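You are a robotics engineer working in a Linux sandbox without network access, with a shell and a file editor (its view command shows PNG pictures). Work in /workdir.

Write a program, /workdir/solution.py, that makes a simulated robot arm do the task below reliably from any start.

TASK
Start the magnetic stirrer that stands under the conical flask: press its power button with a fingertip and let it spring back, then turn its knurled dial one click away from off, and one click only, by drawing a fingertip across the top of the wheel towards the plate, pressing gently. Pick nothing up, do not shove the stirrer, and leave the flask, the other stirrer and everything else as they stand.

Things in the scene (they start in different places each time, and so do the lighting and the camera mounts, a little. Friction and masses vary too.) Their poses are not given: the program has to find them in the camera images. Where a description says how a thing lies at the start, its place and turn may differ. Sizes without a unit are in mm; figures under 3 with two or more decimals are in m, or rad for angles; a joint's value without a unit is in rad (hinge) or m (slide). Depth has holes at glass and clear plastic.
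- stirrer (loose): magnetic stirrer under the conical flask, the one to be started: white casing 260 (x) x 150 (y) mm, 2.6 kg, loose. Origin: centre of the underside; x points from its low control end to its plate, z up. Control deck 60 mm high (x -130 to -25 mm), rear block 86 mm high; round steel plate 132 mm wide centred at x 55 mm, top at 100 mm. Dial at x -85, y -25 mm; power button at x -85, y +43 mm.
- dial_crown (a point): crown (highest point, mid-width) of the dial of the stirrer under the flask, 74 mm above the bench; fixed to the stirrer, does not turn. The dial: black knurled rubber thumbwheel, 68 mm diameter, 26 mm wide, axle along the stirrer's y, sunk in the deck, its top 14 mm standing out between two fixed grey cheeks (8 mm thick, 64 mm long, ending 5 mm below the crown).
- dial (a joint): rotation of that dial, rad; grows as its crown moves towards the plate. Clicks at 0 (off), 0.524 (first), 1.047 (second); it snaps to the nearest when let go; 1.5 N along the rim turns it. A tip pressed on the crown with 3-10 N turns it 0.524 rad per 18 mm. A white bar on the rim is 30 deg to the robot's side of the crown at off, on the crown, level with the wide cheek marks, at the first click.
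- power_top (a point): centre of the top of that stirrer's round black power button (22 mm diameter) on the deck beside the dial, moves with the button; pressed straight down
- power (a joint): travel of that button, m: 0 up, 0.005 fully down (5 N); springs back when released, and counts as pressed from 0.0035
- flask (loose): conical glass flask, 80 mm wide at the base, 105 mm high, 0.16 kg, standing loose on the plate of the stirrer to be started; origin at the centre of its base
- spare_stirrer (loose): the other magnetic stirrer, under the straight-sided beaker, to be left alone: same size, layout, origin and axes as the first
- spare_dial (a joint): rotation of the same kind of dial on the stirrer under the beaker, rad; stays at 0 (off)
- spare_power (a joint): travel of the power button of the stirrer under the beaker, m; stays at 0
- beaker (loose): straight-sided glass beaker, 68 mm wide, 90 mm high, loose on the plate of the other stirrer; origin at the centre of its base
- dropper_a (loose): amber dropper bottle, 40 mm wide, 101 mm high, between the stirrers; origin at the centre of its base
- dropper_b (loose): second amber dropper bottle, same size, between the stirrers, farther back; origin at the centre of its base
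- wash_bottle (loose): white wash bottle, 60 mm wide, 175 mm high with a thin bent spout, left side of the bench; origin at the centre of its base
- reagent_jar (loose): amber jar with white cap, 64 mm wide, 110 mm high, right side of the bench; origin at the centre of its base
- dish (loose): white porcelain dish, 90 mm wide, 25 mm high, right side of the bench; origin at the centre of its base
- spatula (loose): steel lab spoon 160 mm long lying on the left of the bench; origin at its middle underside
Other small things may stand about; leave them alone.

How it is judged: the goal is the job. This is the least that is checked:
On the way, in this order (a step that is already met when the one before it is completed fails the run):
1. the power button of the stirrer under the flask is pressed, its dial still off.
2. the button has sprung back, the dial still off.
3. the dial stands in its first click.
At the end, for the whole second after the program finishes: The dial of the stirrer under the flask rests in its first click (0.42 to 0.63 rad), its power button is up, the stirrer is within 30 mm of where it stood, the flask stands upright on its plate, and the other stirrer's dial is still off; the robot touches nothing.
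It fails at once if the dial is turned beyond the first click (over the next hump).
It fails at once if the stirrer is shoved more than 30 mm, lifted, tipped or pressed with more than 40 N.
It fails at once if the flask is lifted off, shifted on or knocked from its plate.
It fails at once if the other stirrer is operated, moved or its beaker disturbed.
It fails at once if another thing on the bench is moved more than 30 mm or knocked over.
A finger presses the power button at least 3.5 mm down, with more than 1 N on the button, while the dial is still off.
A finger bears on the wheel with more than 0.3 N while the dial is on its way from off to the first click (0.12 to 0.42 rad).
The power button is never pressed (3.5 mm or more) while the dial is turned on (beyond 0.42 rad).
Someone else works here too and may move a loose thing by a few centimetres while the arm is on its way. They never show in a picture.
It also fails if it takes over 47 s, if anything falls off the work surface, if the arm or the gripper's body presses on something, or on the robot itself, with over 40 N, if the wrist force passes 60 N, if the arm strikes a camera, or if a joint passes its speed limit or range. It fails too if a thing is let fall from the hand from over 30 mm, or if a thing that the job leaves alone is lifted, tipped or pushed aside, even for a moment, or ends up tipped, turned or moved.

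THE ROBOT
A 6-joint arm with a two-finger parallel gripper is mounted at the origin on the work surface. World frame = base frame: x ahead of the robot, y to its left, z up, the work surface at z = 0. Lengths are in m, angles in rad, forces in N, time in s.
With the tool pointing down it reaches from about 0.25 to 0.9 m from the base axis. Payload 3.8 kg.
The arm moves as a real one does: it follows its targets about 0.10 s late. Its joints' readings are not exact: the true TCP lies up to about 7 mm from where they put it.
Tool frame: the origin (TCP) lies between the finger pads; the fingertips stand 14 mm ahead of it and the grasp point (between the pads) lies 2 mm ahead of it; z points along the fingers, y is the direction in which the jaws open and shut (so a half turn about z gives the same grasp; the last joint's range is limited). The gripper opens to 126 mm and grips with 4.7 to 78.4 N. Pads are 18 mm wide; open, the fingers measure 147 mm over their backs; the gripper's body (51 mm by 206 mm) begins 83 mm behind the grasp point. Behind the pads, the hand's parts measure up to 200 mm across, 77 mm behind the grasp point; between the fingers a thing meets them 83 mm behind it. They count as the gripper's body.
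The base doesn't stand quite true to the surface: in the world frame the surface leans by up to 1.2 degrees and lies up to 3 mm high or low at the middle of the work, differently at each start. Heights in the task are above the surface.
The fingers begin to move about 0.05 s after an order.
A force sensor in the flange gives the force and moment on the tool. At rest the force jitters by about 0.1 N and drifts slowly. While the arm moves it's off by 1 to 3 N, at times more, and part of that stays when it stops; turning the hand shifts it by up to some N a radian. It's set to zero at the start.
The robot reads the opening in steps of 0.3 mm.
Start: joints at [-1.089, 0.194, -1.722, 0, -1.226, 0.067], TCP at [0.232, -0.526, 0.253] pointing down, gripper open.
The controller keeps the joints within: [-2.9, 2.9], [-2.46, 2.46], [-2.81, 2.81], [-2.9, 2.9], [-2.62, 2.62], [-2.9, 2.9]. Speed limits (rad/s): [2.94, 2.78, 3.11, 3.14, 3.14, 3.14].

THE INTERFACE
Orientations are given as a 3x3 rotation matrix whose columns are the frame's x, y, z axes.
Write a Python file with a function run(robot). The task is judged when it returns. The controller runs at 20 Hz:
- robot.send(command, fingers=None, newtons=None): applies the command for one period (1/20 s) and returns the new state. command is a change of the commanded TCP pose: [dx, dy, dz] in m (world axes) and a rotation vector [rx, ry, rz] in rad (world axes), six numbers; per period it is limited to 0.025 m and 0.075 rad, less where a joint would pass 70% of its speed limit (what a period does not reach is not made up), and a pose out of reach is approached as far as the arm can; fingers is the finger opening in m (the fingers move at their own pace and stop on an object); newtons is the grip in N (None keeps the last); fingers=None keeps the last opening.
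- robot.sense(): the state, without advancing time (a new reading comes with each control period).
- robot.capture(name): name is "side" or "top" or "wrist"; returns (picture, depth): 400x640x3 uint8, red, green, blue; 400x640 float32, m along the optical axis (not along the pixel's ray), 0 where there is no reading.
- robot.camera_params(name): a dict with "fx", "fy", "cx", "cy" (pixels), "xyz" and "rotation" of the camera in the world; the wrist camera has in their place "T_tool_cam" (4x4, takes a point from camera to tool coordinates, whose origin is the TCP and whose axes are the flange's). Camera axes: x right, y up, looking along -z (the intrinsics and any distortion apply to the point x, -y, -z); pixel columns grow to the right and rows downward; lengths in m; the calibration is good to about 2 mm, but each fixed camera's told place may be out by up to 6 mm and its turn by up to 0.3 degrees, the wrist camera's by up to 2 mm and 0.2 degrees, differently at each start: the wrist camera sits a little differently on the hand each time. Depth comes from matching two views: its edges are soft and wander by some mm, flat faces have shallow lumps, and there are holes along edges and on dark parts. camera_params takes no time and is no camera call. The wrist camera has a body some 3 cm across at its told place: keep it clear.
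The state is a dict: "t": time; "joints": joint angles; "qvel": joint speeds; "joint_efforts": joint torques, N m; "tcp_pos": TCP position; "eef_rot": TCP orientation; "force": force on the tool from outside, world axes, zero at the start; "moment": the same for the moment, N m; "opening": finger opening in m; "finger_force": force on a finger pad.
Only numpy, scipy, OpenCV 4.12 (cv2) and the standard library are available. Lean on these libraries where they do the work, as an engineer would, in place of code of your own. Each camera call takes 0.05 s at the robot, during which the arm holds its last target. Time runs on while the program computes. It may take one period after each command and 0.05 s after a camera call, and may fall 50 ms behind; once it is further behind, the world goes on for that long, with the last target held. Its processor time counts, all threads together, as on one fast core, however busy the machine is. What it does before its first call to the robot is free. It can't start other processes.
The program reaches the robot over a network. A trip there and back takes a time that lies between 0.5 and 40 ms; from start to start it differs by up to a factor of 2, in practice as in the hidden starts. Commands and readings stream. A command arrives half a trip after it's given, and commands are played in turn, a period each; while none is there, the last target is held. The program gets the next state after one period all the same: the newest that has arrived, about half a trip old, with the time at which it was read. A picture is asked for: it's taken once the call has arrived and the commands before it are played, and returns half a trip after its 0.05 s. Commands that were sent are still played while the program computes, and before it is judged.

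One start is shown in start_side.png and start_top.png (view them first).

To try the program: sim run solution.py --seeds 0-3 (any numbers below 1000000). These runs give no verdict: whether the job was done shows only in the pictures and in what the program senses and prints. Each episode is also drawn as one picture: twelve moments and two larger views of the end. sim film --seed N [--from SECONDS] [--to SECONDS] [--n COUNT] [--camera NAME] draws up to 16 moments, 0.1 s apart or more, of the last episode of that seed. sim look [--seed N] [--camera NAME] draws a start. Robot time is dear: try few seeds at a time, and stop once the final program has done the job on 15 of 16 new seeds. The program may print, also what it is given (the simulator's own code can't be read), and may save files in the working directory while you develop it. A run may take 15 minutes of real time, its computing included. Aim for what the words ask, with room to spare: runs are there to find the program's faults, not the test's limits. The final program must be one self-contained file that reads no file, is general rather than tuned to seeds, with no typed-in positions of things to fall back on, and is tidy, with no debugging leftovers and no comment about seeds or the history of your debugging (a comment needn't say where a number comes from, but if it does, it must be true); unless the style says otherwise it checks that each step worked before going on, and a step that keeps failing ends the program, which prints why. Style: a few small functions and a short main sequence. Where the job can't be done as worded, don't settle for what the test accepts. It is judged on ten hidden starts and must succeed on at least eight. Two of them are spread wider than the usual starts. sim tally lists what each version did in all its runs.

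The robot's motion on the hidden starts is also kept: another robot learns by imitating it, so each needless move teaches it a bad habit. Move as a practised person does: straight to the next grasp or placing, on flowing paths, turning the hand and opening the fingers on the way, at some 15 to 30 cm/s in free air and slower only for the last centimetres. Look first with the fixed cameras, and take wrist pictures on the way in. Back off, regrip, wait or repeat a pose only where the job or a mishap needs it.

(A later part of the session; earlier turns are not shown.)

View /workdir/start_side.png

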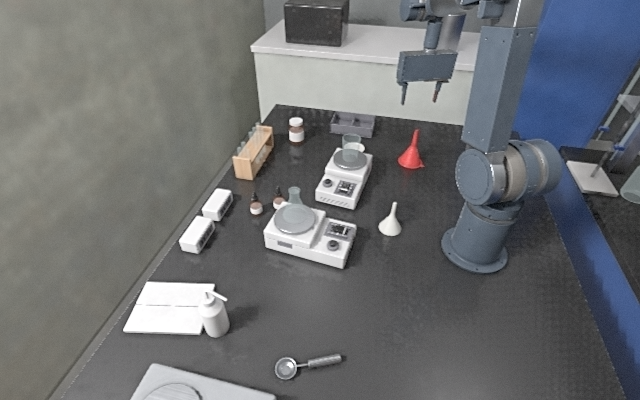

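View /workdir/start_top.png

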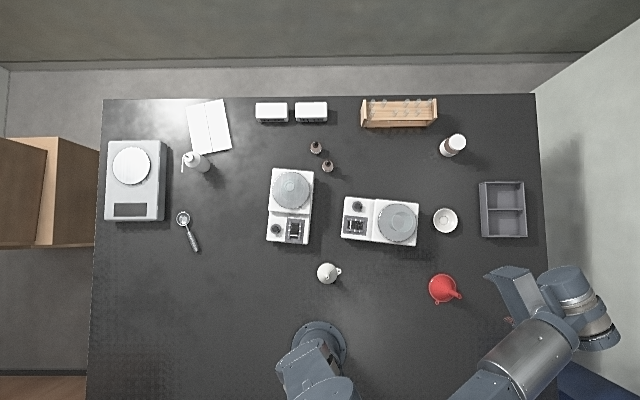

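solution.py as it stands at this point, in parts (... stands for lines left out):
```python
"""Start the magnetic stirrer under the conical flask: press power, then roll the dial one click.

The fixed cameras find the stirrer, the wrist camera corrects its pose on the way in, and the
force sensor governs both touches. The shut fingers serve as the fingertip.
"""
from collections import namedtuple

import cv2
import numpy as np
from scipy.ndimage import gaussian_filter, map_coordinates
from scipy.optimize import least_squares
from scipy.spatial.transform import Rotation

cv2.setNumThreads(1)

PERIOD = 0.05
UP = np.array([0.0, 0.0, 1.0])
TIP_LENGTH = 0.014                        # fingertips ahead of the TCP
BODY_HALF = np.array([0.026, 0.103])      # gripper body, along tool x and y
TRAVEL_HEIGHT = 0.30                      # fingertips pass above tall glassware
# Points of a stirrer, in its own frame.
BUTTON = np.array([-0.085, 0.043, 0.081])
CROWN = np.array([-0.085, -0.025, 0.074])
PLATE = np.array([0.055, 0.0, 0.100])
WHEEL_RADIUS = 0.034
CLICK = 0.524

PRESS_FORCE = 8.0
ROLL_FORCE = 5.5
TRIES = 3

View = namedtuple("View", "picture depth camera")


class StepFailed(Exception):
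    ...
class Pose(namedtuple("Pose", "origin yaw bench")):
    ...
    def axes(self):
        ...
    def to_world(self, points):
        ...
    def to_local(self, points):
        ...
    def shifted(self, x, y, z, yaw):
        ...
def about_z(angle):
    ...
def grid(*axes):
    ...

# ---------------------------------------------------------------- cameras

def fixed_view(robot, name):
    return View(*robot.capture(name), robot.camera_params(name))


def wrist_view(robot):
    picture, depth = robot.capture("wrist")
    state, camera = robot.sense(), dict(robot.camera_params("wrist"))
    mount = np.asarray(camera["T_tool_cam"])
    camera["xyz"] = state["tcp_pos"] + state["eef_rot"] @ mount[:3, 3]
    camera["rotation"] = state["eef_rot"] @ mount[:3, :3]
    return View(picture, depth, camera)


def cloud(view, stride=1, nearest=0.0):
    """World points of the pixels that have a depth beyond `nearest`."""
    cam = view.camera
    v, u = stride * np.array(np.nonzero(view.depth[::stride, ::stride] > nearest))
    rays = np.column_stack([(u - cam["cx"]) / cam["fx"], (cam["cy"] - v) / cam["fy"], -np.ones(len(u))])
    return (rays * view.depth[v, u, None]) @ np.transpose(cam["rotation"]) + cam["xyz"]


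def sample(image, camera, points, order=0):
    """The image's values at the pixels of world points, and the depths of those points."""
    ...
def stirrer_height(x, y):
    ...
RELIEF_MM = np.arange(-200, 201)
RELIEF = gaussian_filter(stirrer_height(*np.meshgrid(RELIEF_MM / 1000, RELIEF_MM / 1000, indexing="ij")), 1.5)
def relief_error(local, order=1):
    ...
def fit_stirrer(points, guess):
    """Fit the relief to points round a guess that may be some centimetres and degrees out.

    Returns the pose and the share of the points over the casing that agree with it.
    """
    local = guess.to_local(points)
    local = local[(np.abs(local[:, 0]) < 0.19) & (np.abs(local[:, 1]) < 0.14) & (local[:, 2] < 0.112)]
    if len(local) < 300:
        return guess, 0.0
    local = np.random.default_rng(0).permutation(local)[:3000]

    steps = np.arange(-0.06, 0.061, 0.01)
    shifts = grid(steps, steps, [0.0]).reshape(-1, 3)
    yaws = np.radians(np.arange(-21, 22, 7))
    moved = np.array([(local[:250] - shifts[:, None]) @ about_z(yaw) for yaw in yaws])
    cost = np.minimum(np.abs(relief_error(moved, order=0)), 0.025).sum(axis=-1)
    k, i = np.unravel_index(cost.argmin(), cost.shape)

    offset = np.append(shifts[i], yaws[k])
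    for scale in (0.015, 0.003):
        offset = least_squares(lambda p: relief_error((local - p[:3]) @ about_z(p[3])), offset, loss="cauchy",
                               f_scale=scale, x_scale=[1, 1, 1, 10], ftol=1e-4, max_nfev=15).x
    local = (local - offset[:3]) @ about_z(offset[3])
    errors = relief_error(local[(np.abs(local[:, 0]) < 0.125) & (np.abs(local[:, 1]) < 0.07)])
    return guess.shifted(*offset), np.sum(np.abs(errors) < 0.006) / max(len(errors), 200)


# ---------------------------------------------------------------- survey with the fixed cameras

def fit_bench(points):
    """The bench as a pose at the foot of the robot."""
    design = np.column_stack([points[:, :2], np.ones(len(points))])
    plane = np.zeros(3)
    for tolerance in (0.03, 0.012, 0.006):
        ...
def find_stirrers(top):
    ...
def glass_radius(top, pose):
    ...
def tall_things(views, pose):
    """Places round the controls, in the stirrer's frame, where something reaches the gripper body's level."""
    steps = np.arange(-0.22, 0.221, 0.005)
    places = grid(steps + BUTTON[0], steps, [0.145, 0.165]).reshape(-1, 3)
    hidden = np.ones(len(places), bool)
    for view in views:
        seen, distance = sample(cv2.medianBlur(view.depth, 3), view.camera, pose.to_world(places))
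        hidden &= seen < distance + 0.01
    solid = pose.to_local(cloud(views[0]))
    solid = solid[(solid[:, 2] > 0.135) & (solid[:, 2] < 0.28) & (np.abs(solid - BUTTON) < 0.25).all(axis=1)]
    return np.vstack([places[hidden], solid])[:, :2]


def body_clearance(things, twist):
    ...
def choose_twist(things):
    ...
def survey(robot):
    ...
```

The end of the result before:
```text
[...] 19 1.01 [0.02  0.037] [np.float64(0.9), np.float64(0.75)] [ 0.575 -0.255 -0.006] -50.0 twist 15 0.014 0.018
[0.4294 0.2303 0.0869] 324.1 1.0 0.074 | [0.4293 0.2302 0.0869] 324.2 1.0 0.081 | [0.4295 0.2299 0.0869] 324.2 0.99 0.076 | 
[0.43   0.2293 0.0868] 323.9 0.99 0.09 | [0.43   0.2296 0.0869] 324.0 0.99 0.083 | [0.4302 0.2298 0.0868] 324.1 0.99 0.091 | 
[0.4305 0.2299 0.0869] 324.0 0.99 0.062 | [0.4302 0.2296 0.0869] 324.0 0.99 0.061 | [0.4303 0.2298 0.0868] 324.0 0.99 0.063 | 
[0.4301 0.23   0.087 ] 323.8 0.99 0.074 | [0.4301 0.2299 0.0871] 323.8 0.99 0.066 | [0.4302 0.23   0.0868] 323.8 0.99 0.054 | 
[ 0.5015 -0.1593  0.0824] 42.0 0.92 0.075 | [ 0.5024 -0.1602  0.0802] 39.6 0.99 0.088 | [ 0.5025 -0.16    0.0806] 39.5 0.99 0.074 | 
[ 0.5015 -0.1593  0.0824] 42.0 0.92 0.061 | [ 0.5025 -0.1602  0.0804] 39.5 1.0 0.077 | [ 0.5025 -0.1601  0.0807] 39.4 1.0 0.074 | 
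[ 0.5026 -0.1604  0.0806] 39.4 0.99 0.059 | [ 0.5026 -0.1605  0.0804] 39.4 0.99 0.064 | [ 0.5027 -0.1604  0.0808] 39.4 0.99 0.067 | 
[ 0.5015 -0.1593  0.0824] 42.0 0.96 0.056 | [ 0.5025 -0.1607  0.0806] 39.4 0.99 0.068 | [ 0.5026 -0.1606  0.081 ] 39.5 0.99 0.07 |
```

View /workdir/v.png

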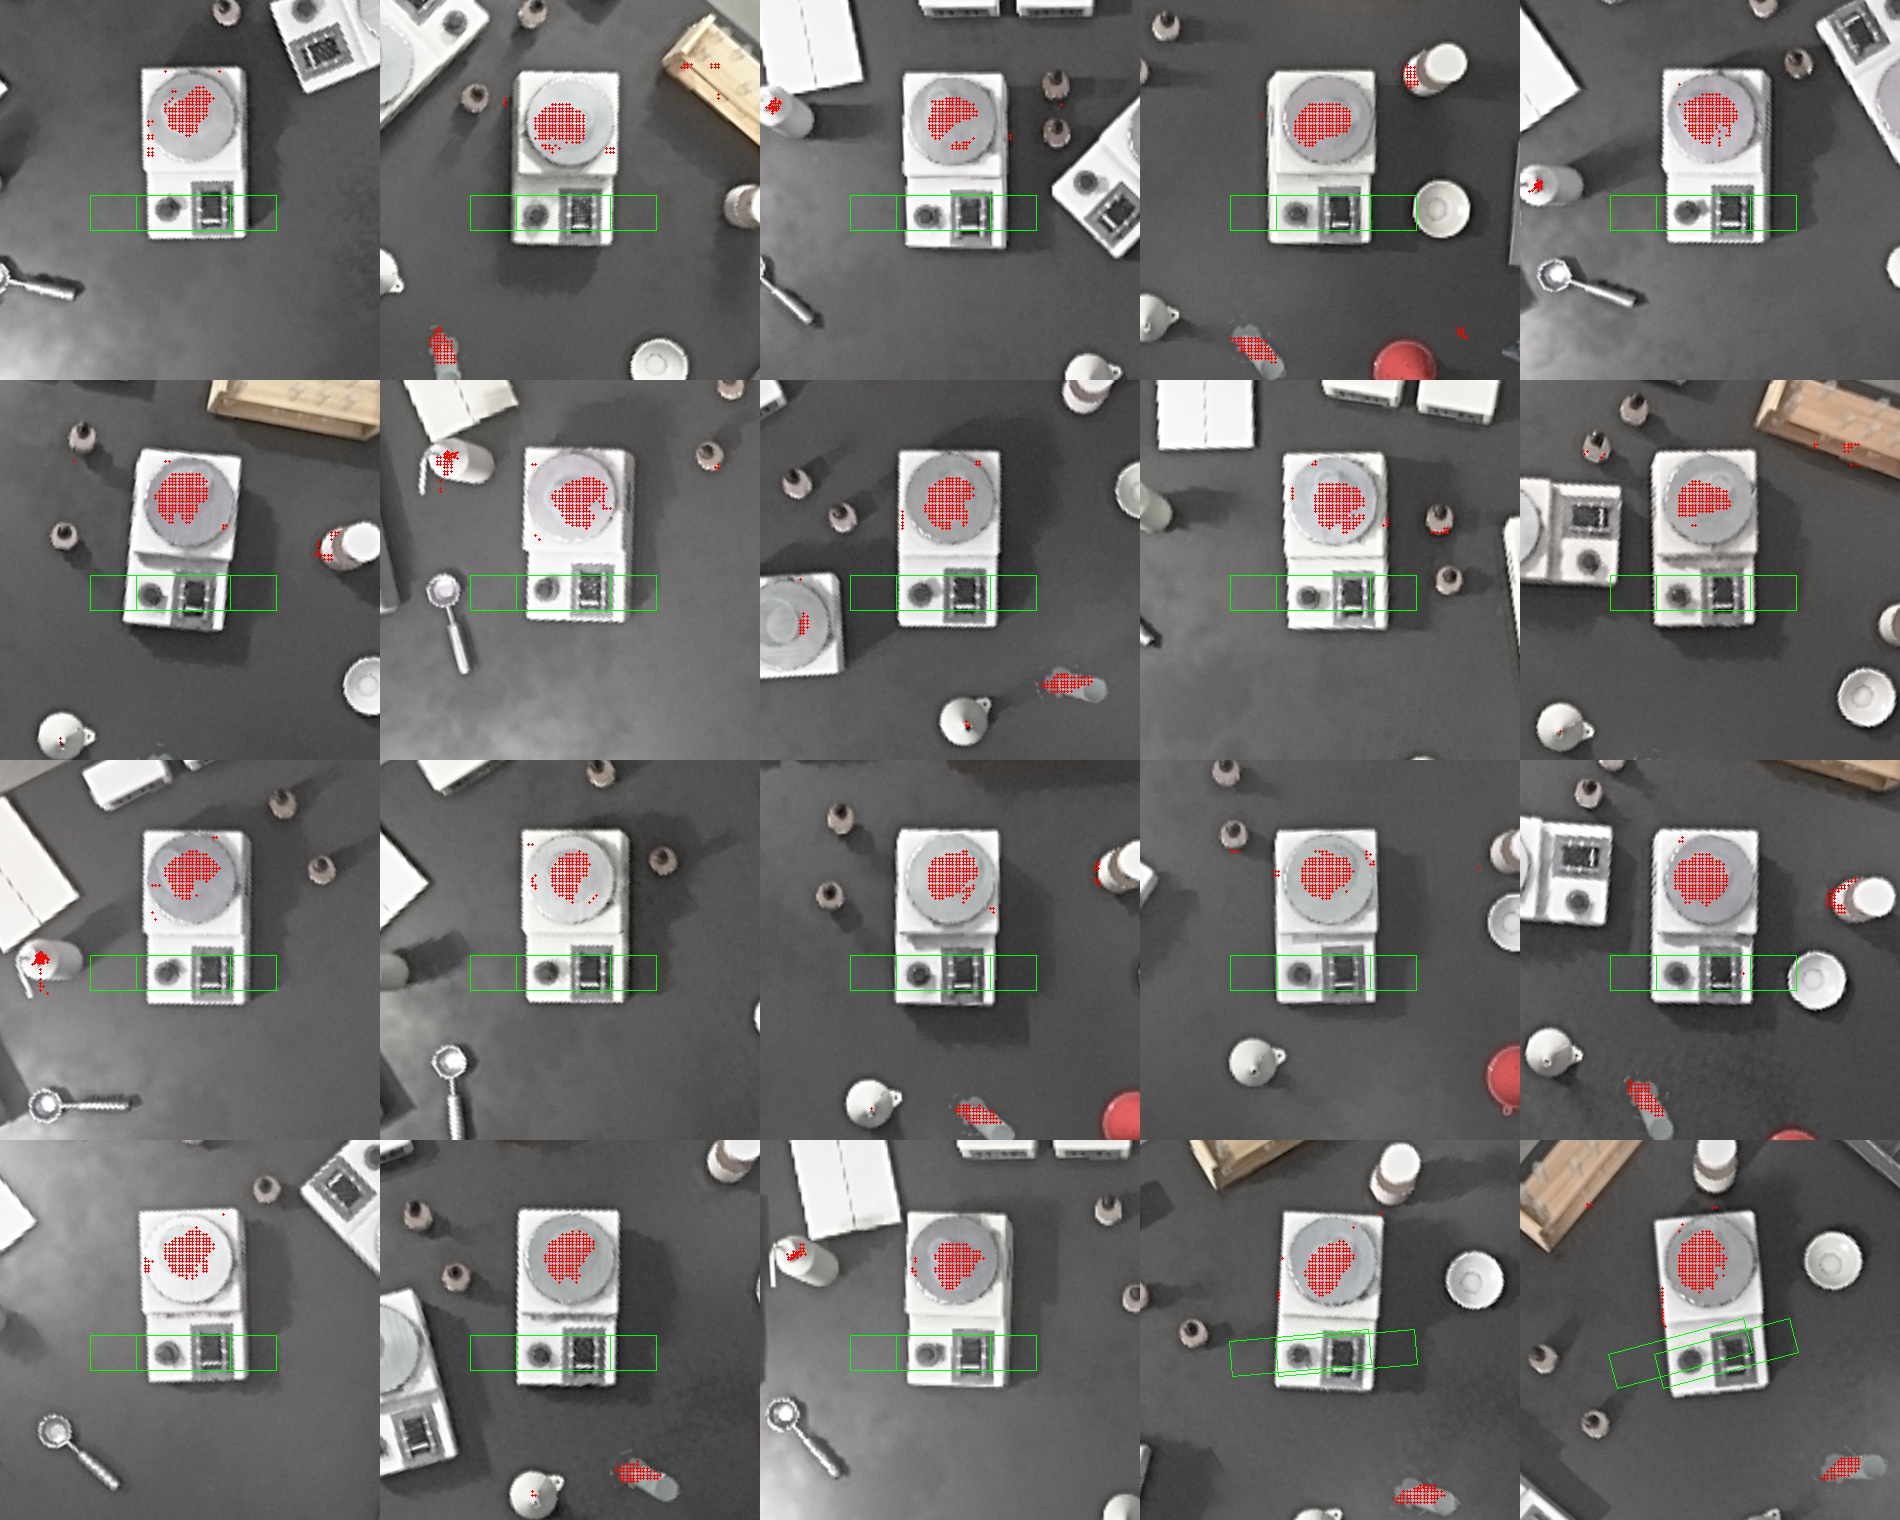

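```bash
cd /workdir; python3 - <<'E'
s=open('solution.py').read()
a=s.index("    offset = np.append(shifts[i]"); b=s.index("# ---------------------------------------------------------------- survey")
s=s[:a]+'''    pose = guess.shifted(*shifts[i], yaws[k])
    points = guess.to_world(local)
    for scale, count in ((0.015, 800), (0.003, 3000)):
        local = pose.to_local(points[:count])
        fit = least_squares(lambda p: relief_error((local - p[:3]) @ about_z(p[3])), np.zeros(4), loss="cauchy",
                            f_scale=scale, x_scale=[0.005, 0.005, 0.005, 0.05], ftol=1e-4, max_nfev=15)
        pose = pose.shifted(*fit.x)
    local = pose.to_local(points)
    errors = relief_error(local[(np.abs(local[:, 0]) < 0.125) & (np.abs(local[:, 1]) < 0.07)])
    return pose, np.sum(np.abs(errors) < 0.006) / max(len(errors), 200)


'''+s[b:]
s=s.replace('''    hidden = np.ones(len(places), bool)
''','''    x, y, _ = places.T
    hidden = (np.abs(x) > 0.145) | (np.abs(y) > 0.09) | (np.hypot(x - PLATE[0], y) < 0.05)
''').replace("cv2.medianBlur(view.depth, 3)","cv2.medianBlur(view.depth, 5)")
s=s.replace('''reaches the gripper body's level."""''','''reaches the gripper body's level.

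    Glass has no depth, so a place also counts as taken if neither camera sees past it.
    """''')
s+='''

# ---------------------------------------------------------------- wrist camera checks

def relocate(view, guess):
    """The stirrer's pose as the wrist camera sees it."""
    pose, agreement = fit_stirrer(cloud(view, stride=4, nearest=0.16), guess)
    print('DBG fit', guess.to_local(pose.to_world(BUTTON)).round(4) - BUTTON, round(np.degrees(pose.yaw - guess.yaw), 1), round(agreement, 2))
    if agreement < 0.75:
        raise StepFailed("the wrist camera does not find the stirrer")
    return pose


def button_is_down(view, pose):
    """Whether the button's top lies more than half its travel below its rest height."""
    local = pose.to_local(cloud(view, stride=2, nearest=0.16)) - BUTTON
    top = local[np.hypot(local[:, 0], local[:, 1]) < 0.008, 2]
    print('DBG button', len(top), np.median(top))
    return len(top) > 5 and np.median(top) < -0.0028


def dial_click(view, pose):
    """The click at which the wheel's white bar stands, or None if it does not stand out."""
    angles = np.radians(np.arange(-45, 46))
    rim = WHEEL_RADIUS * np.column_stack([np.sin(angles), 0 * angles, np.cos(angles) - 1])
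    points = pose.to_world(CROWN + rim[:, None] + grid([0.0], np.linspace(-0.009, 0.009, 13), [0.0])[0, :, 0])
    grey, _ = sample(np.float32(view.picture).mean(axis=2), view.camera, points, order=1)
    profile = minimum_filter1d(np.median(grey, axis=1), 4)       # drops the thin glints of the knurls
    contrast = [profile[np.abs(angles - (click - 1) * CLICK) < 0.15].max() - np.median(profile) for click in range(3)]
    print('DBG dial', np.round(contrast), np.median(profile), np.degrees(angles[profile.argmax()]))
    runner_up, best = np.sort(contrast)[-2:]
    return int(np.argmax(contrast)) if best > max(1.3 * runner_up, 15) else None


# ---------------------------------------------------------------- motion

class Hand:
    """Streams the fingertip's commanded place and heading, with the fingers shut and pointing down."""

    def __init__(self, robot):
        self.robot = robot
        self.state = robot.sense()
        self.rotation = Rotation.from_matrix(self.state["eef_rot"])
        self.tip = self.measured_tip()
        self.velocity = np.zeros(3)
        self.forces = deque(maxlen=3)
        self.tare = 0.0

    def measured_tip(self):
        return self.state["tcp_pos"] + TIP_LENGTH * self.state["eef_rot"][:, 2]

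    def push(self):
        """Force with which the fingertip presses down, since the last zero_force()."""
        return self.state["force"][2] - self.tare

    def zero_force(self):
        self.tare = np.mean(self.forces)

    def step(self, move, turn=np.zeros(3)):
        """One control period: shift the fingertip by `move` and turn the hand about it."""
        rotation = Rotation.from_rotvec(turn) * self.rotation
        swing = rotation.apply(TIP_LENGTH * UP) - self.rotation.apply(TIP_LENGTH * UP)
        self.state = self.robot.send(np.concatenate([move - swing, turn]), fingers=0.0, newtons=15.0)
        self.tip, self.rotation, self.velocity = self.tip + move, rotation, move / PERIOD
        self.forces.append(self.state["force"][2])
        LOG.append((self.state, self.tip, self.tare)) # DBG

    def glide(self, via, speed, end_speed=0.0, heading=None, least_time=0.0, guard=None):
        """Follow the Bezier curve from the fingertip through the control points `via`, to the last.

        The pace runs smoothly from the present speed to end_speed and averages `speed`.
        """
        curve = BPoly(np.array([self.tip, *via])[:, None], [0, 1])(np.linspace(0, 1, 200))
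        arc = np.append(0, np.linalg.norm(np.diff(curve, axis=0), axis=1).cumsum())
        turn = np.zeros(3)
        if heading is not None:
            turn = (Rotation.from_matrix(heading) * self.rotation.inv()).as_rotvec()
        count = int(np.ceil(max(arc[-1] / speed, np.linalg.norm(turn) / 0.8, least_time) / PERIOD))
        time = np.linspace(0, 1, count + 1)
        ends = np.minimum(np.array([np.linalg.norm(self.velocity), end_speed]) * count * PERIOD, 2.5 * arc[-1])
        travelled = CubicHermiteSpline([0, 1], [0, arc[-1]], ends)(time)
        path = np.column_stack([np.interp(travelled, arc, axis) for axis in curve.T])
        for point, share in zip(path[1:], np.diff(3 * time ** 2 - 2 * time ** 3)):
            self.step(point - self.tip, share * turn)

    def look(self):
        v = wrist_view(self.robot)
        SHOTS.append((v, self.robot.sense())) # DBG
        return v


def pointing_down(pose, twist):
    """Hand square to the stirrer's deck, with its camera on the plate's side."""
    return pose.axes @ about_z(twist) @ np.diag([1.0, -1.0, -1.0])


def force_step(push, wanted):
    """Downward move for one period that brings the push towards the wanted force."""
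    return np.clip(0.00012 * (wanted - push), -0.001, 0.001)


def touch(hand, pose, spot, force):
    """Feel down from just above a spot until pressing with `force`; returns how far below it that is."""
    hand.zero_force()
    for _ in range(60):
        sunk = spot[2] - pose.to_local(hand.measured_tip())[2]
        if hand.push() > force - 1.0 or sunk > 0.012:
            break
        hand.step(-force_step(hand.push(), force) * pose.axes[:, 2])
    print('DBG touch', round(hand.state['t'], 2), round(sunk, 4), round(hand.push(), 1))
    return sunk if hand.push() > force - 1.0 else np.inf


def above(pose, spot, height):
    return pose.to_world(spot + height * UP)


# ---------------------------------------------------------------- the job

def approach(hand, pose, twist):
    """Arch over the bench and come down above the button, correcting the stirrer's pose on the way."""
    gate = above(pose, BUTTON, 0.14)
    crest = pose.origin[2] + TRAVEL_HEIGHT + 0.02
    lift, drop = np.append(hand.tip[:2], crest), np.append(gate[:2], crest)
    hand.glide([lift, (lift + drop) / 2, drop, gate], 0.24, end_speed=0.12, heading=pointing_down(pose, twist))
    pose = relocate(hand.look(), pose)
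    hand.glide([hand.tip - 0.03 * UP, above(pose, BUTTON, 0.06), above(pose, BUTTON, 0.03)], 0.13,
               end_speed=0.05, heading=pointing_down(pose, twist))
    return relocate(hand.look(), pose)


def settle_above(hand, pose, spot):
    hand.glide([above(pose, spot, 0.012), above(pose, spot, 0.004)], 0.05, end_speed=0.02, least_time=0.3)


def hop(hand, pose, spot):
    """Lift off and arch across to a little above a spot."""
    hand.glide([hand.tip + 0.04 * UP, above(pose, spot, 0.045), above(pose, spot, 0.02)], 0.11, end_speed=0.04)


def press_power(hand, pose):
    settle_above(hand, pose, BUTTON)
    sunk = touch(hand, pose, BUTTON, PRESS_FORCE)
    for _ in range(4):
        hand.step(-force_step(hand.push(), PRESS_FORCE) * pose.axes[:, 2])
    hop(hand, pose, CROWN + STROKE_START)
    view = hand.look()
    pose = relocate(view, pose)
    button_is_down(view, pose)
    return pose

STROKE_START = np.array([-0.008, 0, 0])
def roll_dial(hand, pose):
    settle_above(hand, pose, CROWN + STROKE_START)
    touch(hand, pose, CROWN, ROLL_FORCE)
    time = np.linspace(0, 1, 19)
    for share in np.diff(3 * time ** 2 - 2 * time ** 3):
        hand.step(pose.axes @ [share * CLICK * WHEEL_RADIUS, 0, -force_step(hand.push(), ROLL_FORCE)])
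    for _ in range(2):
        hand.step(-force_step(hand.push(), ROLL_FORCE) * pose.axes[:, 2])
    back = -0.03 * hand.rotation.apply([1, 0, 0])
    hand.glide([hand.tip + 0.04 * UP, hand.tip + 0.07 * UP + back], 0.11)
    view = hand.look()
    pose = relocate(view, pose)
    print('DBG click', dial_click(view, pose))

LOG, SHOTS = [], [] # DBG
def run(robot):
    try:
        pose, twist = survey(robot)
        hand = Hand(robot)
        pose = approach(hand, pose, twist)
        pose = press_power(hand, pose)
        roll_dial(hand, pose)
    finally:
        import pickle
        name = '/workdir/data/r_%d_%d.pkl' % tuple(pose.origin[:2] * 1000); print(name)
        pickle.dump(dict(log=LOG, shots=[(tuple(v), s) for v, s in SHOTS], pose=tuple(pose)), open(name, 'wb'))
'''
s=s.replace("import namedtuple","import deque, namedtuple").replace("from scipy.ndimage import gaussian_filter, map_coordinates","from scipy.interpolate import BPoly, CubicHermiteSpline\nfrom scipy.ndimage import gaussian_filter, map_coordinates, minimum_filter1d")
open('solution.py','w').write(s)
E
OMP_NUM_THREADS=1 python3 off.py | sed 's/np.float64//g'; sim run solution.py --seeds 0-1
```

```text
0 0.76 [0.038 0.014] [(0.87), (0.91)] [0.483 0.146 0.008] -37.2 twist 0 0.094 0.094
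1 0.7 [0.038 0.014] [(0.89), (0.87)] [ 0.594 -0.137 -0.001] 39.2 twist 0 0.074 0.074
2 0.53 [0.038 0.017] [(0.85), (0.87)] [0.613 0.174 0.009] -0.1 twist 0 0.074 0.074
3 0.59 [0.015 0.037] [(0.89), (0.87)] [ 0.542 -0.289  0.003] 4.2 twist 0 0.074 0.074
4 0.53 [0.038 0.012] [(0.89), (0.91)] [ 0.551  0.167 -0.007] -24.6 twist 0 0.079 0.079
5 0.48 [0.038 0.02 ] [(0.89), (0.89)] [ 0.602 -0.161 -0.008] 5.1 twist 0 0.083 0.083
6 0.56 [0.018 0.038] [(0.9), (0.91)] [ 0.514  0.267 -0.001] -12.6 twist 0 0.074 0.074
7 0.73 [0.038 0.013] [(0.9), (0.88)] [ 0.527 -0.151 -0.009] -29.2 twist 0 0.066 0.066
8 0.49 [0.037 0.016] [(0.91), (0.89)] [ 0.613  0.161 -0.002] 9.9 twist 0 0.069 0.069
9 0.48 [0.038 0.014] [(0.87), (0.91)] [ 0.626 -0.146 -0.004] 19.4 twist 0 0.074 0.074
10 0.47 [0.013 0.038] [(0.89), (0.9)] [0.627 0.166 0.   ] -26.5 twist 0 0.062 0.062
11 0.56 [0.038 0.013] [(0.91), (0.88)] [ 0.563  0.148 -0.004] -31.7 twist 0 0.079 0.079
12 0.71 [0.02  0.038] [(0.9), (0.88)] [ 0.552 -0.162 -0.002] -4.4 twist 0 0.084 0.084
13 0.68 [0.038 0.016] [(0.9), (0.89)] [ 0.494 -0.16   0.002] -4.1 twist 0 0.089 0.089
14 0.53 [0.013 0.038] [(0.88), (0.89)] [ 0.542 -0.196 -0.001] 16.5 twist 0 0.074 0.074
15 0.55 [0.038 0.012] [(0.88), (0.92)] [0.515 0.159 0.005] -28.9 twist 0 0.089 0.089
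16 0.67 [0.038 0.014] [(0.89), (0.9)] [ 0.536 -0.189 -0.001] -19.4 twist 0 0.084 0.084
17 0.61 [0.038 0.018] [(0.89), (0.88)] [0.604 0.232 0.011] -2.1 twist 0 0.069 0.069
18 0.5 [0.037 0.017] [(0.85), (0.88)] [ 0.572 -0.226 -0.002] -32.3 twist 0 0.064 0.064
19 0.67 [0.019 0.038] [(0.91), (0.9)] [ 0.568 -0.256 -0.007] -44.3 twist 0 0.074 0.074
[0.4294 0.2303 0.0869] 324.1 1.0 0.091 | [0.4293 0.2302 0.0869] 324.2 1.0 0.062 | [0.4296 0.2297 0.0869] 324.2 0.99 0.091 | 
[0.43   0.2294 0.0868] 323.9 0.99 0.081 | [0.43   0.2296 0.0869] 324.0 0.99 0.08 | [0.4302 0.2298 0.0868] 324.1 0.99 0.096 | 
[0.4305 0.2299 0.0869] 324.0 0.99 0.061 | [0.4302 0.2295 0.0869] 324.0 0.99 0.079 | [0.4303 0.2298 0.0868] 324.0 0.99 0.087 | 
[0.4301 0.23   0.087 ] 323.8 0.99 0.104 | [0.4301 0.2299 0.0871] 323.8 0.99 0.076 | [0.4302 0.23   0.0868] 323.8 0.99 0.098 | 
[ 0.5023 -0.1598  0.0804] 39.4 1.0 0.087 | [ 0.5024 -0.1601  0.0802] 39.5 0.99 0.07 | [ 0.5025 -0.16    0.0806] 39.5 0.99 0.101 | 
[ 0.5026 -0.1602  0.0806] 39.3 1.0 0.046 | [ 0.5025 -0.1602  0.0804] 39.5 1.0 0.078 | [ 0.5025 -0.1601  0.0807] 39.4 1.0 0.042 | 
[ 0.5026 -0.1604  0.0806] 39.4 0.99 0.065 | [ 0.5026 -0.1605  0.0804] 39.4 0.99 0.094 | [ 0.5027 -0.1604  0.0808] 39.4 0.99 0.084 | 
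[ 0.5028 -0.1607  0.0808] 39.1 0.99 0.067 | [ 0.5025 -0.1607  0.0806] 39.4 0.99 0.064 | [ 0.5026 -0.1606  0.081 ] 39.5 0.99 0.077 | 
seed 0: ran (11.53 s, 0.77 s of it while the program computed)
  peaks (forces smoothed over 0.04 s; joint_speed as a share of its limit): {'wrist_N': 21.55, 'joint_speed': 0.31}
  printed:
    DBG fit [-0.0088 -0.0031 -0.0088] 1.1 1.0
    DBG fit [ 0.0005 -0.0044  0.0021] -0.1 0.99
    DBG touch 6.42 0.0027 9.7
    DBG fit [ 0.0006 -0.0009  0.0015] 0.3 0.99
    DBG button 200 -6.243437059447882e-05
    DBG touch 8.32 -0.0006 9.8
    DBG fit [-0.0028  0.0009  0.0042] 0.2 0.99
    DBG dial [161.  10.   3.] 63.34796 -29.000000000000004
    DBG click 0
    /workdir/data/r_473_145.pkl
seed 1: ran (9.89 s, 0.58 s of it while the program computed)
  peaks (forces smoothed over 0.04 s; joint_speed as a share of its limit): {'wrist_N': 18.52, 'joint_speed': 0.21}
  printed:
    DBG fit [-0.0018  0.0005 -0.0119] 0.7 0.99
    DBG fit [-0.0007 -0.0026  0.0071] -0.9 0.99
    DBG touch 4.86 0.0012 9.1
    DBG fit [ 0.0003 -0.0014  0.0003] 0.5 0.99
    DBG button 206 0.0003164552900579917
    DBG touch 6.69 -0.0033 10.4
    DBG fit [-0.0018  0.0009  0.0055] -0.0 0.99
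    DBG dial [97. 13. 70.] 82.507706 -29.000000000000004
    DBG click 0
    /workdir/data/r_594_-140.pkl
seed 0 drawn, picture: /workdir/pics/film_24_0.png
seed 1 drawn, picture: /workdir/pics/film_24_1.png
2 run
```

```bash
cd /workdir; cat > lg.py <<'E'
import pickle,sys,numpy as np,cv2
from solution import Pose
np.set_printoptions(suppress=True,linewidth=200)
d=pickle.load(open(sys.argv[1],'rb')); p=Pose(*d['pose'])
for s,tip,tare in d['log']:
    m=p.to_local(s['tcp_pos']+.014*s['eef_rot'][:,2])*1000; c=p.to_local(tip)*1000
    if s['t']>float(sys.argv[2]): print('%.3f'%s['t'],c.round(1),m.round(1),(s['force']@p.axes).round(1),round(s['force'][2]-tare,1))
print([round(s['t'],3) for v,s in d['shots']])
cv2.imwrite('v.png',np.vstack([np.hstack([v[0][...,::-1] for v,s in d['shots'][k:k+2]]) for k in (0,2)]))
E
python3 lg.py data/r_594_-140.pkl 2.4
```

View /workdir/v.png

```text
2.450 [-114.4   39.5  274.6] [-136.2   32.9  292.9] [3.9 3.8 0.5] 0.5
2.500 [-105.5   41.6  268.4] [-125.4   35.1  288.2] [6.  5.1 0.2] 0.2
2.550 [-98.   43.3 261.6] [-115.2   36.8  283.2] [ 5.4  5.3 -0.3] -0.3
2.600 [-91.9  44.7 254.3] [-106.1   38.4  277.4] [5.1 6.2 1.1] 1.1
2.650 [-87.5  45.7 246.7] [-98.3  39.8 270.4] [5.9 5.1 1.9] 1.9
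2.700 [-84.7  46.2 239.1] [-92.1  41.2 261.9] [4.8 4.4 1.7] 1.7
2.750 [-83.2  46.5 232. ] [-87.8  42.8 252.4] [5.2 4.9 1.8] 1.8
2.800 [-82.8  46.5 225.6] [-85.2  44.1 243. ] [4.9 5.4 1.1] 1.1
2.908 [-82.7  46.4 218.9] [-84.7  46.6 227. ] [ 4.   5.9 -1.3] -1.3
2.958 [-82.7  46.4 211.9] [-84.3  46.2 223.4] [3.3 6.1 0.6] 0.7
3.008 [-82.8  46.4 204.7] [-83.4  44.9 219.3] [4.2 5.8 0.9] 1.0
3.058 [-82.9  46.4 197.2] [-82.8  44.1 213.7] [4.2 4.7 0.5] 0.5
3.108 [-83.   46.4 189.6] [-82.8  44.1 206.5] [4.6 4.2 0.2] 0.2
3.158 [-83.2  46.5 181.9] [-83.2  44.6 198.4] [4.8 4.1 0.2] 0.2
3.208 [-83.3  46.5 174.2] [-83.6  45.2 190. ] [ 5.4  4.2 -1.8] -1.8
3.258 [-83.5  46.6 166.5] [-83.9  45.6 181.7] [ 5.5  5.3 -0.6] -0.6
3.308 [-83.7  46.6 158.9] [-84.1  45.8 173.8] [ 4.8  6.3 -0.4] -0.3
3.358 [-83.8  46.7 151.6] [-84.2  46.  166.1] [ 3.6  6.3 -0.2] -0.2
3.408 [-84.   46.7 144.4] [-84.2  46.1 158.6] [5.1 4.5 0.4] 0.4
3.458 [-84.1  46.8 137.6] [-84.4  46.2 151.2] [4.4 5.3 0.8] 0.8
3.508 [-84.2  46.8 131.1] [-84.4  46.2 144.1] [4.  6.3 0.2] 0.2
3.558 [-84.3  46.9 125. ] [-84.4  46.3 137.3] [ 4.1  5.5 -0.7] -0.7
3.608 [-84.4  46.9 119.5] [-84.5  46.4 130.9] [ 4.9  5.4 -1.3] -1.3
3.658 [-84.5  46.9 114.5] [-84.4  46.7 124.8] [ 4.6  5.6 -1.1] -1.1
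3.708 [-84.5  47.  110.2] [-84.2  46.9 119.3] [ 4.9  5.4 -0.7] -0.6
3.758 [-84.6  47.  106.5] [-84.3  46.9 114.4] [ 5.3  5.3 -1. ] -1.0
3.808 [-84.6  47.  103.6] [-84.3  46.9 110.2] [ 4.5  5.4 -0.4] -0.4
3.958 [-84.7  46.3 100.8] [-84.6  47.3 103.6] [ 4.4  5.9 -0.2] -0.1
4.008 [-84.9  45.7  97.9] [-84.   46.6 103.3] [4.5 6.2 0.1] 0.1
4.058 [-85.   45.3  95. ] [-83.3  45.6 102.1] [5.2 5.5 0.5] 0.6
4.108 [-85.1  44.9  92.3] [-82.9  44.8  99.9] [5.6 5.1 0.3] 0.3
4.158 [-85.2  44.6  89.9] [-83.1  44.4  97. ] [5.  5.2 0.7] 0.7
4.208 [-85.2  44.5  87.7] [-83.8  44.3  93.7] [ 4.7  4.7 -0.2] -0.2
4.258 [-85.3  44.4  85.9] [-84.4  44.3  90.7] [4.2 4.7 0.1] 0.1
4.308 [-85.3  44.4  84.7] [-85.   44.3  88.1] [ 5.   4.9 -0.4] -0.4
4.358 [-85.3  44.4  83.7] [-85.3  44.3  86.2] [4.9 5.4 0.1] 0.3
4.408 [-85.3  44.4  82.8] [-85.5  44.2  84.9] [4.3 5.7 0.4] 0.6
4.458 [-85.3  44.4  81.9] [-85.5  44.1  84.1] [4.7 6.8 1.8] 2.0
4.508 [-85.3  44.4  81.2] [-85.5  44.   83.5] [4.2 6.9 2.1] 2.3
4.558 [-85.3  44.4  80.5] [-85.5  43.9  82.9] [4.1 7.3 2.6] 2.9
4.608 [-85.3  44.4  79.9] [-85.5  43.9  82.3] [4.  7.8 3.1] 3.4
4.658 [-85.3  44.4  79.3] [-85.5  43.9  81.7] [4.  7.8 3.3] 3.5
4.708 [-85.3  44.4  78.8] [-85.5  43.8  81.1] [3.9 7.9 3.7] 3.9
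4.758 [-85.3  44.4  78.3] [-85.5  43.9  80.5] [4.1 8.4 4.4] 4.6
4.808 [-85.3  44.4  77.9] [-85.5  43.9  80. ] [4.2 9.1 4.9] 5.2
4.858 [-85.3  44.4  77.5] [-85.5  43.9  79.4] [ 4.  10.   8.8] 9.1
4.908 [-85.3  44.4  77.7] [-85.5  43.8  79.3] [ 3.4 11.2 16.9] 17.2
4.958 [-85.3  44.4  78.7] [-85.5  43.8  79.3] [ 3.1 11.4 17.9] 18.2
5.008 [-85.3  44.4  79.7] [-85.5  43.8  79.3] [ 3.3 11.5 17.8] 18.1
5.058 [-85.3  44.4  80.7] [-85.5  43.9  79.3] [ 3.4 11.2 18.2] 18.5
5.108 [-85.3  44.4  82.3] [-85.5  43.9  79.3] [ 3.3 11.  18. ] 18.3
5.158 [-85.3  44.1  85.1] [-85.5  43.9  79.3] [ 3.3 11.1 17.8] 18.1
5.208 [-85.5  43.4  88.8] [-85.6  44.   79.4] [7.  5.9 9. ] 9.2
5.258 [-85.7  41.9  93.2] [-85.9  44.1  80.4] [8.8 3.9 3.1] 3.3
5.308 [-86.1  39.1  97.9] [-87.1  44.7  82.7] [6.8 5.3 1.7] 1.8
5.358 [-86.7  35.  102.3] [-88.5  44.5  86.7] [ 3.6  5.9 -1.1] -0.8
5.408 [-87.3  29.7 106. ] [-89.   41.8  92.1] [ 3.5  6.5 -1.7] -1.5
5.458 [-88.1  23.5 108.8] [-88.7  36.5  98.2] [ 4.7  6.1 -0.2] 0.0
5.508 [-89.   16.8 110.7] [-88.3  29.5 104.4] [ 4.6  6.2 -0.5] -0.3
5.558 [-89.8   9.8 111.6] [-87.8  21.4 110.9] [5.9 4.5 1.4] 1.6
5.608 [-90.7   2.9 111.6] [-87.7  13.1 115.5] [5.2 6.  0.8] 1.1
5.658 [-91.5  -3.8 110.7] [-88.3   5.3 117.5] [5.1 5.1 1. ] 1.2
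5.708 [-92.2 -10.  109. ] [-89.3  -1.8 117.1] [ 4.1  5.3 -0.7] -0.5
5.758 [-92.9 -15.3 106.5] [-90.5  -8.  115. ] [4.6 5.8 0.2] 0.4
5.808 [-93.4 -19.4 103.3] [-91.8 -13.3 111.7] [ 4.   5.  -0.1] 0.1
5.858 [-93.7 -22.1  99.6] [-93.3 -17.3 107.8] [4.5 4.4 0.3] 0.5
5.908 [-93.8 -23.3  96.2] [-94.7 -19.6 103.5] [ 4.6  6.1 -0.3] -0.1
5.958 [-93.9 -23.6  93.7] [-95.4 -21.4  99.3] [ 3.7  5.3 -0.7] -0.5
6.142 [-93.6 -24.   91.1] [-94.7 -23.8  93.6] [ 4.6  5.7 -0. ] 0.2
6.192 [-93.4 -24.4  88.4] [-94.2 -24.6  93.7] [4.8 6.  0.2] 0.4
6.242 [-93.2 -24.6  85.8] [-93.5 -25.8  93.2] [4.6 6.  1. ] 1.2
6.292 [-93.1 -24.8  83.3] [-92.9 -26.7  91.6] [4.7 5.5 0.3] 0.5
6.342 [-93.  -24.9  81.1] [-92.4 -27.4  89.3] [ 4.   6.  -0.3] -0.1
6.392 [-93.  -25.   79.3] [-92.1 -27.9  86.7] [4.6 5.7 0.5] 0.7
6.442 [-93. -25.  78.] [-92.2 -27.8  84. ] [5.3 5.2 0. ] 0.2
6.492 [-93.  -25.   77.3] [-92.5 -27.3  81.5] [ 4.7  4.6 -0.7] -0.8
6.542 [-93.  -25.   76.6] [-92.9 -26.6  79.5] [ 4.9  5.7 -0.2] -0.3
6.592 [-93.  -25.   75.9] [-93.2 -26.2  78.3] [ 4.8  5.4 -0.3] -0.4
6.642 [-93.  -25.   75.2] [-93.3 -26.1  77.6] [4.5 5.6 3.4] 3.3
6.692 [-93.  -25.   74.9] [-93.3 -26.1  77.3] [ 3.6  7.  10.4] 10.4
6.742 [-92.8 -25.   75.5] [-93.2 -26.2  77.2] [ 3.5  7.6 12. ] 12.0
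6.792 [-92.4 -25.   76.3] [-93.2 -26.1  77.2] [ 3.8  7.5 11.7] 11.7
6.842 [-91.7 -25.   77. ] [-93.2 -26.2  77.3] [ 3.3  7.7 11.7] 11.6
6.892 [-90.8 -25.   77.8] [-93.2 -26.2  77.2] [ 3.4  7.6 11.8] 11.7
6.942 [-89.6 -25.   78.5] [-93.2 -26.1  77.2] [ 3.8  7.7 11.6] 11.6
6.992 [-88.4 -25.   79.2] [-93.  -26.1  77.2] [ 3.3  5.8 11.3] 11.2
7.042 [-87.  -25.   79.9] [-92.3 -25.9  77.3] [3.1 2.9 9.5] 9.4
7.092 [-85.6 -25.   80.4] [-91.3 -25.9  77.6] [2.9 3.2 2.7] 2.6
7.142 [-84.1 -25.   80. ] [-90.  -25.7  78. ] [4.4 5.2 0.1] -0.0
7.192 [-82.6 -25.   79.4] [-88.6 -25.2  78.6] [ 3.9  6.  -0.2] -0.3
7.242 [-81.2 -25.   78.7] [-86.6 -25.2  79. ] [ 4.   5.2 -0.5] -0.6
7.292 [-79.8 -25.   78. ] [-84.4 -25.4  79. ] [3.8 4.7 0. ] -0.0
7.342 [-78.5 -25.   77.3] [-82.2 -25.6  78.7] [4.1 5.6 0.2] 0.2
7.392 [-77.4 -25.   76.6] [-80.4 -25.7  78.2] [ 3.9  4.9 -0. ] -0.1
7.442 [-76.5 -25.   76. ] [-78.8 -25.6  77.6] [3.1 6.  6.2] 6.1
7.492 [-75.8 -25.   76. ] [-77.4 -25.7  77.4] [ 2.9  8.4 13.7] 13.7
7.542 [-75.3 -25.   77. ] [-76.3 -25.7  77.4] [ 2.7  8.2 11. ] 11.0
7.592 [-75.2 -25.   77.7] [-75.5 -25.7  77.5] [3.  6.8 5.3] 5.2
7.642 [-75.2 -25.   77.7] [-75.2 -25.6  77.7] [3.  5.1 2. ] 1.9
7.692 [-75.2 -25.   77.2] [-75.  -25.6  77.7] [3.4 4.5 1. ] 0.9
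7.742 [-75.2 -25.   78.6] [-75.1 -25.5  77.7] [3.6 4.3 1.5] 1.4
7.792 [-75.3 -24.9  81.7] [-75.2 -25.3  77.7] [3.9 4.  1.3] 1.2
7.842 [-75.7 -24.9  86.2] [-75.9 -24.3  77.9] [4.7 6.1 0. ] -0.1
7.892 [-76.4 -24.8  91.9] [-76.6 -23.1  79. ] [ 4.6  5.2 -1.6] -1.7
7.942 [-77.7 -24.7  98.4] [-77.1 -22.5  82.3] [ 4.8  4.6 -0.4] -0.5
7.992 [-79.6 -24.6 105.4] [-77.3 -22.2  88.1] [4.6 5.9 0.2] 0.1
8.042 [-82.2 -24.6 112.5] [-77.3 -22.3  95.8] [ 4.3  6.4 -1.5] -1.5
8.092 [-85.4 -24.5 119.6] [-78.  -22.7 104.6] [ 5.1  5.8 -0.3] -0.3
8.142 [-89.1 -24.4 126.2] [-79.8 -23.3 113.4] [5.7 5.5 0.7] 0.6
8.192 [-93.  -24.4 132.1] [-82.8 -23.8 121.8] [ 5.9  6.5 -0.7] -0.8
8.242 [-96.9 -24.3 137.3] [-86.9 -24.3 129.2] [ 4.6  6.4 -0.5] -0.6
8.292 [-100.5  -24.3  141.4] [-91.1 -25.1 135.8] [4.1 6.5 1.4] 1.3
8.342 [-103.3  -24.3  144.6] [-95.4 -25.9 141.4] [ 4.   4.8 -0. ] -0.1
8.392 [-105.3  -24.3  146.5] [-99.1 -26.7 145.8] [4.2 5.3 0.8] 0.7
8.442 [-105.9  -24.3  147.2] [-102.1  -27.4  149.1] [ 4.1  5.6 -0. ] -0.1
[2.858, 3.858, 6.008, 8.492]
```

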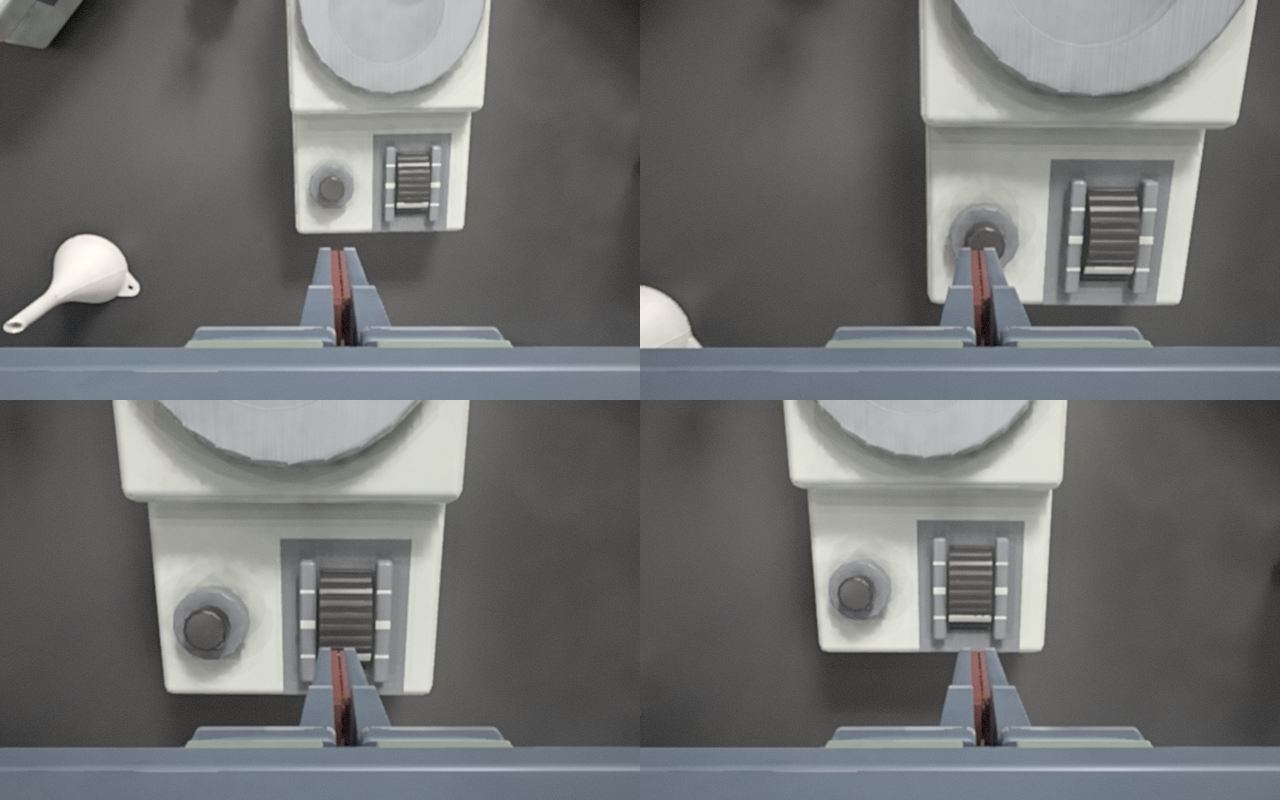

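```bash
cd /workdir; python3 - <<'E'
s=open('solution.py').read()
a=s.index("def wrist_view"); b=s.index("def cloud(")
s=s[:a]+'''def wrist_view(robot):
    """A wrist picture, posed for the moment of exposure: one period before the call ends."""
    before = robot.sense()
    picture, depth = robot.capture("wrist")
    after = robot.sense()
    share = max(1 - PERIOD / max(after["t"] - before["t"], PERIOD), 0)
    position, rotation = (before[key] + share * (after[key] - before[key]) for key in ("tcp_pos", "eef_rot"))
    camera = dict(robot.camera_params("wrist"))
    mount = np.asarray(camera["T_tool_cam"])
    camera.update(xyz=position + rotation @ mount[:3, 3], rotation=rotation @ mount[:3, :3])
    return View(picture, depth, camera)


'''+s[b:]
s=s.replace("max(1 - PERIOD / max(after[\"t\"] - before[\"t\"], PERIOD), 0)","1 - PERIOD / max(after[\"t\"] - before[\"t\"], PERIOD)")
s=s.replace("deque(maxlen=3)","deque(maxlen=6)").replace(", guard=None","")
a=s.index("def force_step"); b=s.index("def above(")
s=s[:a]+'''def feel_down(hand, pose, spot, force):
    """Sink onto a spot, the slower the nearer to `force`, until pressing with it.

    Returns how far the spot gave way under load.
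    """
    hand.zero_force()
    unloaded = height = pose.to_local(hand.measured_tip())[2]
    while hand.push() < force:
        if pose.to_local(hand.tip)[2] < spot[2] - 0.014:
            raise StepFailed("the fingertip met nothing where a control should be")
        hand.step(-np.clip(0.00012 * (force - hand.push()), 0.0002, 0.0006) * pose.axes[:, 2])
        height = pose.to_local(hand.measured_tip())[2]
        if hand.push() < TOUCH_FORCE:
            unloaded = height
    print('DBG touch', round(hand.state['t'], 2), round(height - spot[2], 4), round(unloaded - height, 4), round(hand.push(), 1))
    return unloaded - height


def draw_along(hand, pose, length):
    """Draw the fingertip towards the plate at a steady push; contact is stiff and late, so the gain is low."""
    time = np.linspace(0, 1, 25)
    F = [] # DBG
    for share in [0, 0, *np.diff(3 * time ** 2 - 2 * time ** 3), 0]:
        rise = 0.000025 * np.clip(hand.push() - ROLL_FORCE, -6, 10)
        hand.step(pose.axes @ [share * length, 0, rise])
        F.append(round(hand.push())) # DBG
    print('DBG stroke', F)


'''+s[b:]
s=s.replace('''    sunk = touch(hand, pose, BUTTON, PRESS_FORCE)
    for _ in range(4):
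        hand.step(-force_step(hand.push(), PRESS_FORCE) * pose.axes[:, 2])
''','''    feel_down(hand, pose, BUTTON, PRESS_FORCE)
''')
a=s.index("    touch(hand, pose, CROWN"); b=s.index("    back = ")
s=s[:a]+'''    feel_down(hand, pose, CROWN, TOUCH_FORCE)
    draw_along(hand, pose, CLICK * WHEEL_RADIUS)
'''+s[b:]
s=s.replace("PRESS_FORCE = 8.0\nROLL_FORCE = 5.5","TOUCH_FORCE = 2.5\nPRESS_FORCE = 7.0\nROLL_FORCE = 6.0")
open('solution.py','w').write(s)
E
sim run solution.py --seeds 0-3
```

```text
seed 0: ran (12.81 s, 0.69 s of it while the program computed)
  peaks (forces smoothed over 0.04 s; joint_speed as a share of its limit): {'wrist_N': 19.26, 'joint_speed': 0.31}
  printed:
    DBG fit [-0.0091 -0.0075 -0.0031] 1.2 1.0
    DBG fit [ 0.0008  0.0001 -0.0002] 0.1 0.99
    DBG touch 7.0 -0.0063 0.0041 11.3
    DBG fit [ 0.0005 -0.0002  0.    ] -0.1 0.99
    DBG button 193 -4.264331525262455e-05
    DBG touch 9.35 -0.0012 0.0002 5.7
    DBG stroke [9, 11, 10, 11, 11, 11, 10, 10, 11, 18, 19, 15, 13, 11, 10, 8, 7, 7, 7, 7, 7, 7, 7, 7, 7, 7, 6]
    DBG fit [-0.0007  0.0002  0.0004] 0.1 0.99
    DBG dial [ 13. 158.  13.] 59.61365 0.0
    DBG click 1
    /workdir/data/r_474_145.pkl
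seed 1: ran (11.35 s, 0.64 s of it while the program computed)
  peaks (forces smoothed over 0.04 s; joint_speed as a share of its limit): {'wrist_N': 20.08, 'joint_speed': 0.21}
  printed:
    DBG fit [-0.0024 -0.0009 -0.0031] 0.3 0.99
    DBG fit [-0.0004 -0.0013  0.0018] -0.3 0.99
    DBG touch 5.55 -0.0047 0.0027 10.3
    DBG fit [ 0.0004 -0.0004  0.0005] 0.3 0.99
    DBG button 197 0.00041970109622624374
    DBG touch 7.85 -0.0001 0.0002 3.4
    DBG stroke [6, 6, 7, 7, 7, 7, 6, 11, 17, 21, 19, 16, 15, 14, 13, 12, 11, 11, 10, 10, 10, 9, 9, 7, 7, 7, 7]
    DBG fit [ 0.0002  0.0003 -0.0001] -0.0 0.99
    DBG dial [ -9. 138.  50.] 83.065765 0.0
    DBG click 1
    /workdir/data/r_594_-140.pkl
seed 2: ran (12.21 s, 0.65 s of it while the program computed)
  peaks (forces smoothed over 0.04 s; joint_speed as a share of its limit): {'wrist_N': 32.4, 'joint_speed': 0.27}
  printed:
    DBG fit [-0.0129  0.0028 -0.0092] -0.3 1.0
    DBG fit [0.0013 0.     0.0005] -0.2 0.99
    DBG touch 6.79 -0.0039 0.0037 11.5
    DBG fit [0.0007 0.0001 0.    ] 0.3 0.98
    DBG button 196 0.0003981663229655069
    DBG touch 8.76 0.0009 0.0005 5.8
    DBG stroke [12, 14, 14, 14, 14, 14, 14, 18, 25, 24, 23, 24, 22, 18, 16, 16, 12, 10, 7, 5, 5, 5, 5, 6, 6, 7, 6]
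    DBG fit [-0.0003  0.0004 -0.0001] -0.0 0.99
    DBG dial [  9. 158.   2.] 61.498276 -1.0
    DBG click 1
    /workdir/data/r_602_176.pkl
seed 3: ran (10.88 s, 0.68 s of it while the program computed)
  peaks (forces smoothed over 0.04 s; joint_speed as a share of its limit): {'wrist_N': 21.69, 'joint_speed': 0.21}
  printed:
    DBG fit [-0.0006  0.0111 -0.0088] 0.5 1.0
    DBG fit [ 0.0005 -0.0011  0.0006] -0.0 0.99
    DBG touch 5.03 -0.005 0.004 13.3
    DBG fit [0.0004 0.     0.0003] 0.2 0.98
    DBG button 199 0.0007353872446602544
    DBG touch 7.38 -0.0007 0.0001 5.8
    DBG stroke [8, 9, 9, 9, 9, 9, 10, 16, 22, 20, 18, 16, 16, 14, 12, 10, 9, 9, 8, 7, 7, 7, 6, 6, 6, 6, 6]
    DBG fit [ 0.0001  0.0001 -0.0002] 0.1 0.99
    DBG dial [  7. 160.   9.] 62.44246 -1.0
    DBG click 1
    /workdir/data/r_542_-277.pkl
seed 0 drawn, picture: /workdir/pics/film_28_0.png
seed 1 drawn, picture: /workdir/pics/film_28_1.png
seed 2 drawn, picture: /workdir/pics/film_28_2.png
seed 3 drawn, picture: /workdir/pics/film_28_3.png
4 run
```

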